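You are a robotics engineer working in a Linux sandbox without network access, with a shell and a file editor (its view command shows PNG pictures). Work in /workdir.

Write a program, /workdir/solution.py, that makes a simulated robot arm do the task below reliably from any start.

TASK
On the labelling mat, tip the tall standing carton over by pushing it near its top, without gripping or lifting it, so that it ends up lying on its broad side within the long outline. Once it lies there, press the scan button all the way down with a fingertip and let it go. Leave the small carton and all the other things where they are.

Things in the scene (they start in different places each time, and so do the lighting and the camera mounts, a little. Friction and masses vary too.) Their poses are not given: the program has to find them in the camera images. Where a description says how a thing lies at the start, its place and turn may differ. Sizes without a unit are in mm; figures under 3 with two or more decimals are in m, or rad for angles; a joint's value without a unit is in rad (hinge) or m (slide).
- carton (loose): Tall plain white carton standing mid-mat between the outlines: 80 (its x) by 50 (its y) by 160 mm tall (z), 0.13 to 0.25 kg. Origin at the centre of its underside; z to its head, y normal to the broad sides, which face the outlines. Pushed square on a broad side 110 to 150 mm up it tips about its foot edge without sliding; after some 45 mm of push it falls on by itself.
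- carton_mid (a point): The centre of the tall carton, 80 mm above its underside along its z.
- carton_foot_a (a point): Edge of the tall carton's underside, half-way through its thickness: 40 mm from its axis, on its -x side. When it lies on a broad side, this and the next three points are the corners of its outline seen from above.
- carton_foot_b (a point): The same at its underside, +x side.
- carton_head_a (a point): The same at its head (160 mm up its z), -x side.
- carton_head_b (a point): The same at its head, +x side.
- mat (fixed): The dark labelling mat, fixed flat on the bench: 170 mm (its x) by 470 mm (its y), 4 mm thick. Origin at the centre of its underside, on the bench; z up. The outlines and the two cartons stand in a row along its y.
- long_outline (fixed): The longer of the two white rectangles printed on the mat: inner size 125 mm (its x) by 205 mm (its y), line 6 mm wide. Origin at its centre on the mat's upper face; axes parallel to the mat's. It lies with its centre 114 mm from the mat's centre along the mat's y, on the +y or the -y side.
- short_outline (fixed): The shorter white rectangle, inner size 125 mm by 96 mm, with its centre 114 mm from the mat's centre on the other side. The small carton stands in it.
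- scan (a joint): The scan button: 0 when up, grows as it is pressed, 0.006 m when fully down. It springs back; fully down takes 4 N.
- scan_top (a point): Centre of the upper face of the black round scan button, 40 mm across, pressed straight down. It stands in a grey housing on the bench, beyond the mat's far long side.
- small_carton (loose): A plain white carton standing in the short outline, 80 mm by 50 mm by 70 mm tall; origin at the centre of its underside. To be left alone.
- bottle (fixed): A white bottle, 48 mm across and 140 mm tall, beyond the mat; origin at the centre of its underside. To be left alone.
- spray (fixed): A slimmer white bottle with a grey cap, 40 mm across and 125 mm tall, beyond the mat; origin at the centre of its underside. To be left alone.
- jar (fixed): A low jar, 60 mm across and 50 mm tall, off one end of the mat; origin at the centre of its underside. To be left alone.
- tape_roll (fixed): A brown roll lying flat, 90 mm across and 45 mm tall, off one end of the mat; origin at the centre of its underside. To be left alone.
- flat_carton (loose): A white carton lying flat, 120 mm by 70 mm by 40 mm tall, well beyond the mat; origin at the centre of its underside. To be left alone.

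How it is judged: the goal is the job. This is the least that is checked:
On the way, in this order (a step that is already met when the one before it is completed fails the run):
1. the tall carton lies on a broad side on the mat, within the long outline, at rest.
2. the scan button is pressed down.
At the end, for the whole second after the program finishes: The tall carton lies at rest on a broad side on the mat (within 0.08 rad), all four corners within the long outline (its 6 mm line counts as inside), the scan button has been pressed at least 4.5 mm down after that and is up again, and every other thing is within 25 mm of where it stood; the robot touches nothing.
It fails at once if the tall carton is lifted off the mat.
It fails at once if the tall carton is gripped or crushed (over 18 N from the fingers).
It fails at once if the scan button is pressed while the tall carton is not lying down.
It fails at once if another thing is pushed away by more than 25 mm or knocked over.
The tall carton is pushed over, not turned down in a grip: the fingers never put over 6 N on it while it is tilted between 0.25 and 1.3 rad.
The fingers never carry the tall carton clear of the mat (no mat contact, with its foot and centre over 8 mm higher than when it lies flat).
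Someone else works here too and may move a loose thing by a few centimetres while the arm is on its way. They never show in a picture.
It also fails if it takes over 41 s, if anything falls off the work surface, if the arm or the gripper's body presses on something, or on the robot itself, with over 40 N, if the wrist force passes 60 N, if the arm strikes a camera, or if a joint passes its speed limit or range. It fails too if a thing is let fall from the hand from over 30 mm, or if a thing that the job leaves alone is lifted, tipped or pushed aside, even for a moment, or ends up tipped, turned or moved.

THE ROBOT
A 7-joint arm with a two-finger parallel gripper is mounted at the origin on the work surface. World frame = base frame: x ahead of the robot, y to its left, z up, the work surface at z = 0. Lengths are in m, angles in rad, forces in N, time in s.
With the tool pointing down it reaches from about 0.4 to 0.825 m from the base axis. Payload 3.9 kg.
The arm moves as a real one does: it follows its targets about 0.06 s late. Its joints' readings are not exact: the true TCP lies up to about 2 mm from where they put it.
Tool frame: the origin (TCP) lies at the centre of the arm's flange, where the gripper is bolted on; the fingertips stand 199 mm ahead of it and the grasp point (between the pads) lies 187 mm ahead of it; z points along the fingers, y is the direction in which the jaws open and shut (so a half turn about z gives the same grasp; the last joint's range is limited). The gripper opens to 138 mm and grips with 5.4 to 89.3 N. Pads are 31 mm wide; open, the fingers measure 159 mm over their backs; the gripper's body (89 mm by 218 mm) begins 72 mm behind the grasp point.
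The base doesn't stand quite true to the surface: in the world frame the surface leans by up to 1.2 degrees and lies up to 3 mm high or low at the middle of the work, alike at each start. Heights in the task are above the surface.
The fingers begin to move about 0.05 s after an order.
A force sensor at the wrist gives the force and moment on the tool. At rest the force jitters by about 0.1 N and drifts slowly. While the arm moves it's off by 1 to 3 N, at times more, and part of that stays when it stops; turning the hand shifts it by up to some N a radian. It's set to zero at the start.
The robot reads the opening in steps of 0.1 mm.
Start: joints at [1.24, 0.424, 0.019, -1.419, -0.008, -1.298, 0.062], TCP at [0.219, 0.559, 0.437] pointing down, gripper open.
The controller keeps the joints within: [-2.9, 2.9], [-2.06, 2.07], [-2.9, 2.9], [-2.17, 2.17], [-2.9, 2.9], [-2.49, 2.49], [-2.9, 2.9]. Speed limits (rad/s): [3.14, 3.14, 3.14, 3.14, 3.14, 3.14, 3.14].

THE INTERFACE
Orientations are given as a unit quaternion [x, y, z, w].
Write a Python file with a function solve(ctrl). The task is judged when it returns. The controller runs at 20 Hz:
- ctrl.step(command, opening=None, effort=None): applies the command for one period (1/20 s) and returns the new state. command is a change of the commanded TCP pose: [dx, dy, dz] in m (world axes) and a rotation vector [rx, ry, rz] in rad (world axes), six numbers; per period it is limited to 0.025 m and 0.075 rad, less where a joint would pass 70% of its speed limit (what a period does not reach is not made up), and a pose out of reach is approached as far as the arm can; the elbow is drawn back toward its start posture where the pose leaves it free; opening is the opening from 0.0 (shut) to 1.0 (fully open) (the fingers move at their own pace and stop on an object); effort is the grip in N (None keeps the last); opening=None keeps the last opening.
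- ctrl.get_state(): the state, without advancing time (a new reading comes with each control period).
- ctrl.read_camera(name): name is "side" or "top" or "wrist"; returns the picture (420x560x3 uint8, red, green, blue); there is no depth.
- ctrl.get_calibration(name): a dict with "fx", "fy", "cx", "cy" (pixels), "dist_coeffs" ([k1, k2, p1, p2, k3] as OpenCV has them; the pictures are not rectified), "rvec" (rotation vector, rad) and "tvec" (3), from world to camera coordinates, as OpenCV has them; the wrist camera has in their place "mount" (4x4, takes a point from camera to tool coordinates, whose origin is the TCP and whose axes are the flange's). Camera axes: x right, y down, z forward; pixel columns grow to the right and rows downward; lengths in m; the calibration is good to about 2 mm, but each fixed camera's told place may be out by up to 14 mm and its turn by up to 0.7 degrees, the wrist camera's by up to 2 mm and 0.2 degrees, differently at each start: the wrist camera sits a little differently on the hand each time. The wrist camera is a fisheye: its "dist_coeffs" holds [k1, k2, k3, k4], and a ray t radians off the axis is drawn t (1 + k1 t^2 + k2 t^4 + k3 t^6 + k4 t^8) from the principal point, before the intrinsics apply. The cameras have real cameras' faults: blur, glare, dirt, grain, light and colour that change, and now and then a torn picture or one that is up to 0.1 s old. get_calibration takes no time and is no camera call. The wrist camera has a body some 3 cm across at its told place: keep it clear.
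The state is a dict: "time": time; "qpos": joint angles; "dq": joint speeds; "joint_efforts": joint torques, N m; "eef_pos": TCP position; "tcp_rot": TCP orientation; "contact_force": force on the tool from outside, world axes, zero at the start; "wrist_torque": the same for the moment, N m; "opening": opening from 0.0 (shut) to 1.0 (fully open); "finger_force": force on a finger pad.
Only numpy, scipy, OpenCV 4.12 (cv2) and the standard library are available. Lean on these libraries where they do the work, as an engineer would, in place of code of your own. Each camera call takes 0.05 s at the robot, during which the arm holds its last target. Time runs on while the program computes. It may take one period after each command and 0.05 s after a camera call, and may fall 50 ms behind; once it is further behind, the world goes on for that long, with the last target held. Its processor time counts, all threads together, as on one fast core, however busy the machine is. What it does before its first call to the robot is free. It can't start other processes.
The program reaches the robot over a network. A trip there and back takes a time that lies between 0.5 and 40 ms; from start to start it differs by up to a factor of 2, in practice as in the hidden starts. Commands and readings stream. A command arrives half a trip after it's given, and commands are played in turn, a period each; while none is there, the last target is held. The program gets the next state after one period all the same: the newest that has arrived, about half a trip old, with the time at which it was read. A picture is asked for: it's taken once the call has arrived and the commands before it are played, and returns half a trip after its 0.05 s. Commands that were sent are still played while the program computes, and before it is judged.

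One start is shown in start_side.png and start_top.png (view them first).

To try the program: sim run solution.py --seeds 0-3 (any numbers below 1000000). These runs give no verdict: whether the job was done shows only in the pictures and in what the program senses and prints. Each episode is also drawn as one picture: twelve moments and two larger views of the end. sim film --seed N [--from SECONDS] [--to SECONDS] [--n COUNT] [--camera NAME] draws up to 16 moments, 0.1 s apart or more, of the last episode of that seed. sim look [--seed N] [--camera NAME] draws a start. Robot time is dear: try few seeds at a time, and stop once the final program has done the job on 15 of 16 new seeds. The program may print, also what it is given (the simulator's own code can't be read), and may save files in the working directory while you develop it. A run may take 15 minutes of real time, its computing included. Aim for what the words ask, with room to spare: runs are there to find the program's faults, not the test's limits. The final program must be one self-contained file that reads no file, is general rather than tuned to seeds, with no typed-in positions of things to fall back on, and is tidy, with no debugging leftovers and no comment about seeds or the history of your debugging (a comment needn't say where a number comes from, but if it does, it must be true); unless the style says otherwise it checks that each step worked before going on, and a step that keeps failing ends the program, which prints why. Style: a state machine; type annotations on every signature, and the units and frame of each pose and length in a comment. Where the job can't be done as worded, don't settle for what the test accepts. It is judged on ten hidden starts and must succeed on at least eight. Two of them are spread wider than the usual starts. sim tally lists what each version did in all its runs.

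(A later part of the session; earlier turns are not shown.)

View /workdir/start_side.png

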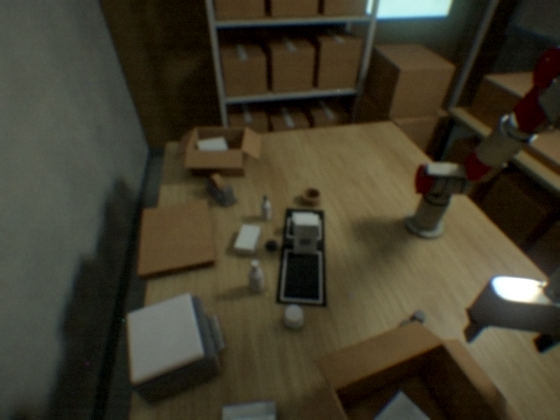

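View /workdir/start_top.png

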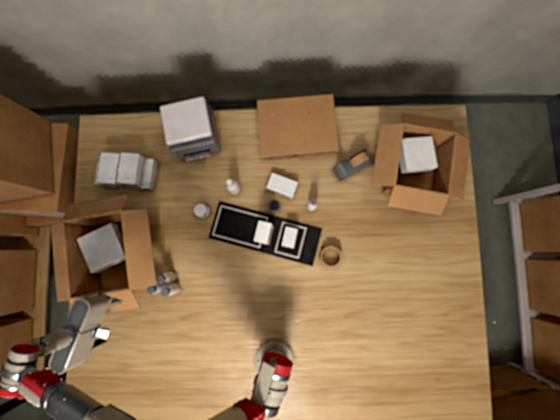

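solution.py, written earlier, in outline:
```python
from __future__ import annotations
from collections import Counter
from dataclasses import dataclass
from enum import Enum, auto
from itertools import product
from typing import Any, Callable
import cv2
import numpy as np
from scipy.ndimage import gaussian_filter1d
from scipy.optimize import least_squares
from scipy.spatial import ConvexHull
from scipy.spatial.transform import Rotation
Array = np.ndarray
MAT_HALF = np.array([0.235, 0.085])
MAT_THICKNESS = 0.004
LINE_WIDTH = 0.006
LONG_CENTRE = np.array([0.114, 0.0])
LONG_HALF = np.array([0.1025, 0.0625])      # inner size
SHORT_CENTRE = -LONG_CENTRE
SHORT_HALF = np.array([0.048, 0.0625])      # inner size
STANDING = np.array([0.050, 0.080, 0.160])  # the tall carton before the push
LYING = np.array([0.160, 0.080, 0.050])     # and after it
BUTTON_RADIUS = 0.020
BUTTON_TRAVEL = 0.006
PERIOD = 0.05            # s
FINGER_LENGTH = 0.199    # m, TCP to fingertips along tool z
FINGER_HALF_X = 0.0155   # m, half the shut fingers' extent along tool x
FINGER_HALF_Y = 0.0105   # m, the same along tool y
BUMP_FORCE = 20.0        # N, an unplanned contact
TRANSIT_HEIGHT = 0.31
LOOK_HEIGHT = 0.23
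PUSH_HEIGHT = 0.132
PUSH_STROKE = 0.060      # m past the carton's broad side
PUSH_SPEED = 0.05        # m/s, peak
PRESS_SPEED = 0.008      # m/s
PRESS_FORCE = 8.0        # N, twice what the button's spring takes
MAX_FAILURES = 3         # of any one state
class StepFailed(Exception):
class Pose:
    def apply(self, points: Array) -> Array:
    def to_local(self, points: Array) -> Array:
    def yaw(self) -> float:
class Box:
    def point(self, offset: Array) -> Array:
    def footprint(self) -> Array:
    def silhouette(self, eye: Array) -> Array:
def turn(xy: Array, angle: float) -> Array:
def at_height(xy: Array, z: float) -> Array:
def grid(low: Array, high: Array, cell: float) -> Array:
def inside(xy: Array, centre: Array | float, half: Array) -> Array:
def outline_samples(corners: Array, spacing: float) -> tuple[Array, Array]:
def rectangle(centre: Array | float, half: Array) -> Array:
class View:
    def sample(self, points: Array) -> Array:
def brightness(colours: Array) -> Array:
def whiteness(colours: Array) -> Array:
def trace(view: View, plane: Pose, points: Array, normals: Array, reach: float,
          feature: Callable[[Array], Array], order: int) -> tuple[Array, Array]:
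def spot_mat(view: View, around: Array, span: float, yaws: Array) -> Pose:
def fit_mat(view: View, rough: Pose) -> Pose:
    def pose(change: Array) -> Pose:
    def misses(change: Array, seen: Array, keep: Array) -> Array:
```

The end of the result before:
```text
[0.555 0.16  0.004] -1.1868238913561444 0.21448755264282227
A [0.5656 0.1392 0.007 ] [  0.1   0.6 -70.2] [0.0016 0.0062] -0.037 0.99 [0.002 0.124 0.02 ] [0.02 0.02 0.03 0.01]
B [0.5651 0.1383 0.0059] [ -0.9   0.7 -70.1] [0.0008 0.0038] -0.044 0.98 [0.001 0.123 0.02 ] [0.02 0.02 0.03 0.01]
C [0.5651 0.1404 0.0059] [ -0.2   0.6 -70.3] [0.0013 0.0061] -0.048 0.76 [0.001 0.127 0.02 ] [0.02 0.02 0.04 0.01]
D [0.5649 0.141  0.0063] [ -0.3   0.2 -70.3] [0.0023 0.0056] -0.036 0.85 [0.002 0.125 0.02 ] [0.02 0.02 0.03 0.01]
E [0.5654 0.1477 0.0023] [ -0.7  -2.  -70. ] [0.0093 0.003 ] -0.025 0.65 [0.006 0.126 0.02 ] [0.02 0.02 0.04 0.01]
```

```bash
cd /workdir; cat solution.py rec.py > dev.py; sim run dev.py --seeds 2-3
```

```text
seed 2: ran (27.53 s, 0.33 s of it while the program computed)
  peaks (forces smoothed over 0.04 s; joint_speed as a share of its limit): {'wrist_N': 9.21, 'joint_speed': 0.22}
  printed:
    [  6.6 s] mat [ 0.5547 -0.0408  0.0055] [ 2.000e-01  1.000e-01 -1.096e+02]
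    [  6.6 s] carton [0.3 5.1] 2.8 share 0.82
    [  6.6 s] button [-0.036  0.127  0.02 ]
    [  8.5 s] carton [0.8 5.3] 2.6 share 0.90
    [  9.7 s] carton [0.6 5.3] 2.9 share 0.64
    [ 14.4 s] carton [102.2  11. ] 2.6 share 0.80
    [ 14.4 s] margin 0.0079
    [ 16.2 s] button [-0.038  0.13   0.02 ]
    [ 26.2 s] done
    d/r_07606_490.pkl
seed 3: ran (26.04 s, 0.32 s of it while the program computed)
  peaks (forces smoothed over 0.04 s; joint_speed as a share of its limit): {'wrist_N': 10.52, 'joint_speed': 0.21}
  printed:
    [  6.3 s] mat [ 0.4931 -0.1269  0.0069] [ -0.1   0.3 -87.1]
    [  6.3 s] carton [-1.2  2. ] -0.8 share 0.94
    [  6.3 s] button [0.023 0.128 0.02 ]
    [  7.8 s] carton [-0.9  1.4] -1.7 share 0.99
    [  9.0 s] carton [-1.1  1.2] -1.4 share 0.76
    [ 13.6 s] carton [100.5   0.7] -1.3 share 0.99
    [ 13.6 s] margin 0.0081
    [ 15.2 s] button [0.022 0.131 0.02 ]
    [ 24.7 s] done
    d/r_06122_459.pkl
seed 2 drawn, picture: /workdir/pics/film_4_2.png
seed 3 drawn, picture: /workdir/pics/film_4_3.png
2 run
```

View /workdir/pics/film_4_2.png

```bash
cd /workdir; cat > t2.py <<'E'
from solution import *
import pickle,sys
np.set_printoptions(precision=1,suppress=True,linewidth=150)
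rows=[]
for f in sys.argv[1:]:
    S,P=pickle.load(open(f,'rb'))
    tips=np.array([Pose(s['eef_pos'],Rotation.from_quat(s['tcp_rot'])).apply(np.array([0,0,.199])) for c,s in S])
    cmd=tips[0]+np.cumsum([c[:3] for c,s in S],0)
    i=tips[:,2].argmin()
    for k in range(i-45,i+12,1): print(round(S[k][1]['time'],2),cmd[k]*1e3,tips[k]*1e3,S[k][1]['contact_force'],round(S[k][1]['finger_force'],1))
    print([round(p[0],1) for p in P])
    rows.append(np.hstack([cv2.resize(p[2][110:270,200:360,::-1],None,fx=2,fy=2,interpolation=cv2.INTER_CUBIC) for p in P[1:]]))
cv2.imwrite('m.png',np.vstack(rows))
E
python3 t2.py d/r_07606_490.pkl d/r_06122_459.pkl
```

View /workdir/m.png

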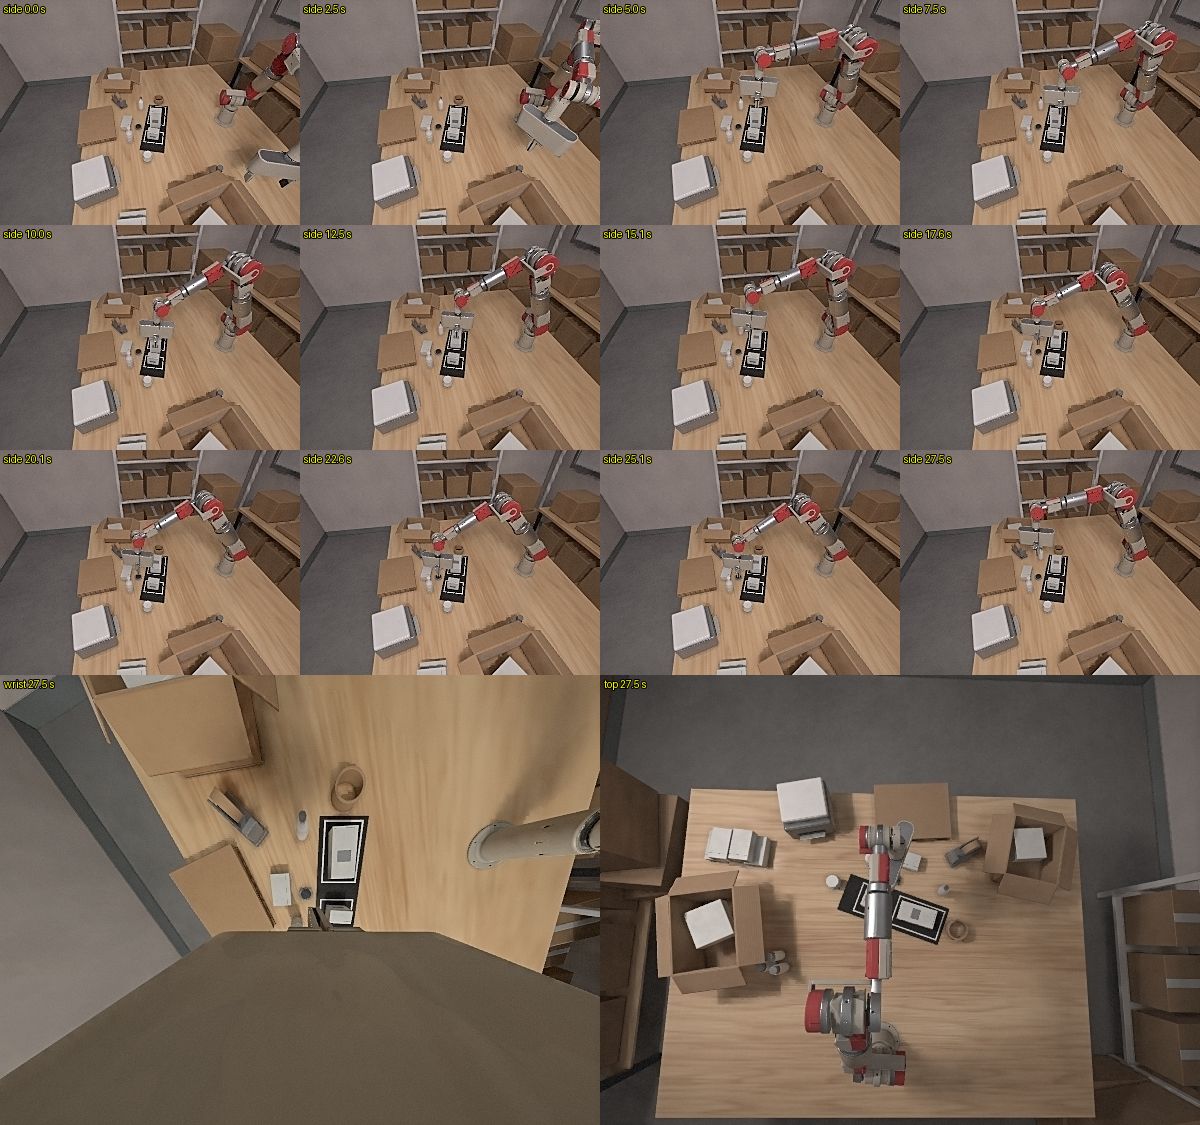

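```text
22.47 [682.8 -45.3  29.7] [689.6 -48.7  30.6] [-0.6 -0.   0. ] 0.0
22.52 [682.8 -45.3  29.3] [689.6 -48.6  30.2] [-0.5  0.1  0.1] 0.0
22.57 [682.8 -45.3  28.9] [689.6 -48.6  29.8] [-0.5 -0.   0.1] 0.0
22.62 [682.8 -45.3  28.5] [689.6 -48.6  29.4] [-0.5 -0.1  0.2] 0.0
22.67 [682.8 -45.3  28.1] [689.6 -48.6  29. ] [-0.7  0.1  0.1] 0.0
22.72 [682.8 -45.3  27.7] [689.6 -48.6  28.6] [-0.6  0.2  0.1] 0.0
22.77 [682.8 -45.3  27.3] [689.6 -48.6  28.2] [-0.8 -0.   0.2] 0.0
22.82 [682.8 -45.3  26.9] [689.6 -48.6  27.8] [-0.5  0.1  0.3] 0.0
22.87 [682.8 -45.3  26.5] [689.6 -48.6  27.4] [-0.6  0.1  0.2] 0.0
22.92 [682.8 -45.3  26.1] [689.6 -48.6  27. ] [-0.6  0.1  0.2] 0.0
22.97 [682.8 -45.3  25.7] [689.6 -48.6  26.6] [-0.7  0.1  0.1] 0.0
23.02 [682.8 -45.3  25.3] [689.6 -48.6  26.2] [-0.7  0.2  0.4] 0.0
23.07 [682.8 -45.3  24.9] [689.6 -48.6  25.8] [-0.7  0.3  0.1] 0.0
23.12 [682.8 -45.3  24.5] [689.6 -48.6  25.4] [-0.8  0.   0.3] 0.0
23.17 [682.8 -45.3  24.1] [689.6 -48.6  25. ] [-0.6  0.1  0.3] 0.0
23.22 [682.8 -45.3  23.7] [689.6 -48.6  24.6] [-0.5  0.2  0.3] 0.0
23.27 [682.8 -45.3  23.3] [689.6 -48.6  24.2] [-0.5  0.1  0.2] 0.0
23.32 [682.8 -45.3  22.9] [689.6 -48.6  23.8] [-0.7  0.2  0.4] 0.0
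23.37 [682.8 -45.3  22.5] [689.6 -48.6  23.4] [-0.6  0.4  0.5] 0.0
23.42 [682.8 -45.3  22.1] [689.6 -48.6  23. ] [-0.7  0.3  0.3] 0.0
23.47 [682.8 -45.3  21.7] [689.6 -48.6  22.6] [-0.7  0.1  0.3] 0.0
23.52 [682.8 -45.3  21.3] [689.6 -48.6  22.2] [-0.8  0.1  0.4] 0.0
23.57 [682.8 -45.3  20.9] [689.6 -48.6  21.8] [-0.6  0.   0.4] 0.0
23.62 [682.8 -45.3  20.5] [689.6 -48.6  21.4] [-0.6  0.2  0.4] 0.0
23.67 [682.8 -45.3  20.1] [689.7 -48.6  21.1] [-0.8  0.3  1.2] 0.5
23.72 [682.8 -45.3  19.7] [689.7 -48.6  20.9] [-1.1  0.3  1.7] 0.6
23.77 [682.8 -45.3  19.3] [689.6 -48.6  20.5] [-1.   0.4  1.7] 0.7
23.82 [682.8 -45.3  18.9] [689.6 -48.6  20.1] [-1.1  0.2  1.9] 0.8
23.87 [682.8 -45.3  18.5] [689.6 -48.6  19.7] [-1.1  0.2  2.1] 0.9
23.92 [682.8 -45.3  18.1] [689.6 -48.6  19.3] [-1.4  0.1  2.3] 1.0
23.97 [682.8 -45.3  17.7] [689.6 -48.6  18.9] [-1.5  0.2  2.3] 1.0
24.02 [682.8 -45.3  17.3] [689.6 -48.6  18.5] [-1.3  0.2  2.6] 1.1
24.07 [682.8 -45.3  16.9] [689.6 -48.6  18.1] [-1.4  0.3  2.6] 1.2
24.12 [682.8 -45.3  16.5] [689.6 -48.6  17.7] [-1.3  0.4  3. ] 1.3
24.17 [682.8 -45.3  16.1] [689.6 -48.6  17.2] [-1.3  0.5  3.1] 1.4
24.22 [682.8 -45.3  15.7] [689.6 -48.6  16.8] [-1.4  0.4  3.5] 1.5
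24.27 [682.8 -45.3  15.3] [689.6 -48.6  16.4] [-1.5  0.4  3.4] 1.6
24.32 [682.8 -45.3  14.9] [689.6 -48.6  16. ] [-1.7  0.2  3.6] 1.7
24.37 [682.8 -45.3  14.5] [689.6 -48.6  15.6] [-1.7  0.2  3.8] 1.8
24.42 [682.8 -45.3  14.1] [689.6 -48.6  15.2] [-1.9  0.2  4. ] 1.9
24.47 [682.8 -45.3  13.7] [689.6 -48.6  15.1] [-2.2  0.3  5.9] 2.6
24.52 [682.8 -45.3  13.3] [689.6 -48.6  15. ] [-2.8  0.6  8.1] 4.0
24.57 [682.8 -45.3  13.3] [689.6 -48.6  15. ] [-3.1  0.7  8.9] 4.3
24.62 [682.8 -45.3  13.3] [689.6 -48.6  15. ] [-3.1  0.7  8.7] 4.2
24.67 [682.8 -45.3  13.3] [689.6 -48.6  15. ] [-3.1  0.6  9.1] 4.4
24.72 [682.8 -45.3  13.3] [689.6 -48.6  15. ] [-3.1  0.7  9.1] 4.5
24.77 [682.8 -45.3  13.3] [689.6 -48.6  15. ] [-3.1  0.7  8.9] 4.3
24.82 [682.8 -45.3  13.3] [689.6 -48.6  15. ] [-3.1  0.7  8.9] 4.3
24.87 [682.8 -45.3  14. ] [689.6 -48.6  15. ] [-3.2  0.6  9. ] 4.4
24.92 [682.8 -45.3  16. ] [689.6 -48.6  15. ] [-3.1  0.7  8.9] 4.4
24.97 [682.8 -45.3  19.4] [689.6 -48.6  15. ] [-2.7  0.8  8.5] 4.2
25.02 [682.8 -45.3  24. ] [689.6 -48.6  15. ] [-0.   0.5  6.9] 3.4
25.07 [682.8 -45.3  29.9] [689.5 -48.6  15.5] [0.8 0.1 1.4] 1.8
25.12 [682.8 -45.3  36.9] [688.4 -48.5  18.7] [2.6 0.4 0.1] 1.0
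25.17 [682.8 -45.3  45. ] [684.6 -48.6  24.5] [-0.4  0.9 -1.5] 0.0
25.22 [682.8 -45.3  54. ] [681.5 -49.   32.6] [-3.7  0.9 -1.1] 0.0
25.27 [682.8 -45.3  63.9] [683.  -49.6  42.6] [-0.3 -0.5 -1.1] 0.0
[0.2, 6.6, 8.5, 9.7, 14.4, 16.2, 19.1]
21.02 [ 618.9 -139.3   29.2] [ 625.8 -142.7   30.1] [-0.4 -0.1 -0.3] 0.0
21.07 [ 618.9 -139.3   28.8] [ 625.8 -142.7   29.7] [-0.4 -0.2 -0.2] 0.0
21.12 [ 618.9 -139.3   28.4] [ 625.8 -142.7   29.3] [-0.3 -0.2 -0.2] 0.0
21.18 [ 618.9 -139.3   28. ] [ 625.8 -142.7   28.9] [-0.2 -0.3 -0.2] 0.0
21.23 [ 618.9 -139.3   27.6] [ 625.8 -142.7   28.5] [-0.4 -0.2 -0.1] 0.0
21.27 [ 618.9 -139.3   27.2] [ 625.8 -142.7   28.1] [-0.3 -0.3 -0.2] 0.0
21.32 [ 618.9 -139.3   26.8] [ 625.8 -142.7   27.7] [-0.3 -0.2 -0.2] 0.0
21.38 [ 618.9 -139.3   26.4] [ 625.8 -142.7   27.3] [-0.4 -0.4 -0.1] 0.0
21.43 [ 618.9 -139.3   26. ] [ 625.8 -142.7   26.9] [-0.3 -0.3 -0. ] 0.0
21.48 [ 618.9 -139.3   25.6] [ 625.8 -142.7   26.5] [-0.2 -0.1  0.1] 0.0
21.52 [ 618.9 -139.3   25.2] [ 625.8 -142.7   26.1] [-0.3 -0.4 -0.2] 0.0
21.57 [ 618.9 -139.3   24.8] [ 625.8 -142.7   25.7] [-0.4 -0.2 -0.1] 0.0
21.62 [ 618.9 -139.3   24.4] [ 625.8 -142.7   25.3] [-0.4 -0.4 -0.1] 0.0
21.68 [ 618.9 -139.3   24. ] [ 625.8 -142.7   24.9] [-0.5 -0.4 -0. ] 0.0
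21.73 [ 618.9 -139.3   23.6] [ 625.8 -142.7   24.5] [-0.2 -0.4  0.2] 0.0
21.77 [ 618.9 -139.3   23.2] [ 625.8 -142.7   24.1] [-0.3 -0.2 -0. ] 0.0
21.82 [ 618.9 -139.3   22.8] [ 625.8 -142.7   23.7] [-0.3 -0.5  0.1] 0.0
21.88 [ 618.9 -139.3   22.4] [ 625.8 -142.7   23.3] [-0.1 -0.2  0. ] 0.0
21.93 [ 618.9 -139.3   22. ] [ 625.8 -142.7   22.9] [-0.3 -0.2 -0. ] 0.0
21.98 [ 618.9 -139.3   21.6] [ 625.8 -142.7   22.5] [-0.3 -0.3 -0.1] 0.0
22.02 [ 618.9 -139.3   21.2] [ 625.8 -142.7   22.1] [-0.3 -0.3 -0.2] 0.0
22.07 [ 618.9 -139.3   20.8] [ 625.8 -142.7   21.7] [-0.2 -0.3 -0.3] 0.0
22.12 [ 618.9 -139.3   20.4] [ 625.8 -142.7   21.3] [-0.2 -0.4 -0. ] 0.2
22.18 [ 618.9 -139.3   20. ] [ 625.8 -142.7   21. ] [-0.6 -0.3  1.1] 0.6
22.23 [ 618.9 -139.3   19.6] [ 625.8 -142.7   20.7] [-0.7 -0.4  1.1] 0.6
22.27 [ 618.9 -139.3   19.2] [ 625.8 -142.7   20.3] [-0.8 -0.3  1.4] 0.7
22.32 [ 618.9 -139.3   18.8] [ 625.8 -142.7   19.9] [-0.9 -0.1  1.6] 0.8
22.38 [ 618.9 -139.3   18.4] [ 625.8 -142.7   19.5] [-0.9  0.   1.8] 0.9
22.43 [ 618.9 -139.3   18. ] [ 625.7 -142.7   19.1] [-0.9 -0.2  2. ] 1.0
22.48 [ 618.9 -139.3   17.6] [ 625.7 -142.7   18.7] [-1.1 -0.1  2.3] 1.1
22.52 [ 618.9 -139.3   17.2] [ 625.7 -142.7   18.3] [-0.9 -0.3  2.5] 1.2
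22.57 [ 618.9 -139.3   16.8] [ 625.7 -142.7   17.9] [-1.1 -0.3  2.5] 1.3
22.62 [ 618.9 -139.3   16.4] [ 625.7 -142.7   17.5] [-1.1 -0.1  2.6] 1.4
22.68 [ 618.9 -139.3   16. ] [ 625.7 -142.7   17.1] [-1.3 -0.4  2.9] 1.5
22.73 [ 618.9 -139.3   15.6] [ 625.7 -142.7   16.7] [-1.1 -0.2  3.1] 1.6
22.77 [ 618.9 -139.3   15.2] [ 625.7 -142.7   16.3] [-1.1  0.   3.2] 1.7
22.82 [ 618.9 -139.3   14.8] [ 625.7 -142.7   15.9] [-1.4 -0.2  3.4] 1.7
22.88 [ 618.9 -139.3   14.4] [ 625.7 -142.7   15.5] [-1.3 -0.   3.4] 1.8
22.93 [ 618.9 -139.3   14. ] [ 625.7 -142.7   15.1] [-1.7  0.2  6.2] 3.5
22.98 [ 618.9 -139.3   13.6] [ 625.7 -142.7   15.1] [-2.1  0.3  6.8] 3.4
23.02 [ 618.9 -139.3   13.2] [ 625.7 -142.7   15.1] [-2.4  0.4  8.2] 4.1
23.07 [ 618.9 -139.3   13.2] [ 625.7 -142.7   15. ] [-3.1  0.4  9.9] 5.0
23.12 [ 618.9 -139.3   13.2] [ 625.7 -142.7   15.1] [-3.   0.3  9.9] 4.9
23.18 [ 618.9 -139.3   13.2] [ 625.7 -142.7   15.1] [-3.2  0.3  9.8] 5.0
23.23 [ 618.9 -139.3   13.2] [ 625.7 -142.7   15. ] [-3.   0.4 10. ] 5.0
23.27 [ 618.9 -139.3   13.2] [ 625.7 -142.7   15. ] [-3.   0.3  9.9] 5.0
23.32 [ 618.9 -139.3   13.2] [ 625.7 -142.7   15. ] [-3.   0.4  9.9] 5.0
23.38 [ 618.9 -139.3   13.9] [ 625.7 -142.7   15. ] [-3.   0.3  9.9] 5.0
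23.43 [ 618.9 -139.3   15.9] [ 625.7 -142.7   15. ] [-3.   0.4  9.9] 5.0
23.48 [ 618.9 -139.3   19.2] [ 625.7 -142.7   15.1] [-2.5  0.3  9.4] 4.8
23.52 [ 618.9 -139.3   23.9] [ 625.7 -142.6   15.1] [ 0.3 -0.4  6.6] 3.5
23.57 [ 618.9 -139.3   29.8] [ 625.6 -142.6   15.9] [ 1.4 -0.8  0.6] 1.7
23.62 [ 618.9 -139.3   36.8] [ 624.5 -142.5   19.6] [ 3.  -0.5  0.2] 0.8
23.68 [ 618.9 -139.3   44.8] [ 620.4 -141.9   25.6] [-1.  -0.3 -1.7] 0.0
23.73 [ 618.9 -139.3   53.9] [ 617.6 -141.4   33.5] [-1.9  0.  -2.4] 0.0
23.77 [ 618.9 -139.3   63.8] [ 619.3 -141.6   43.3] [ 0.3 -0.5 -0.4] 0.0
23.82 [ 618.9 -139.3   74.4] [ 621.7 -141.9   53.7] [ 0.5  0.4 -0.1] 0.0
[0.2, 6.3, 7.8, 9.0, 13.6, 15.2, 17.5]
```

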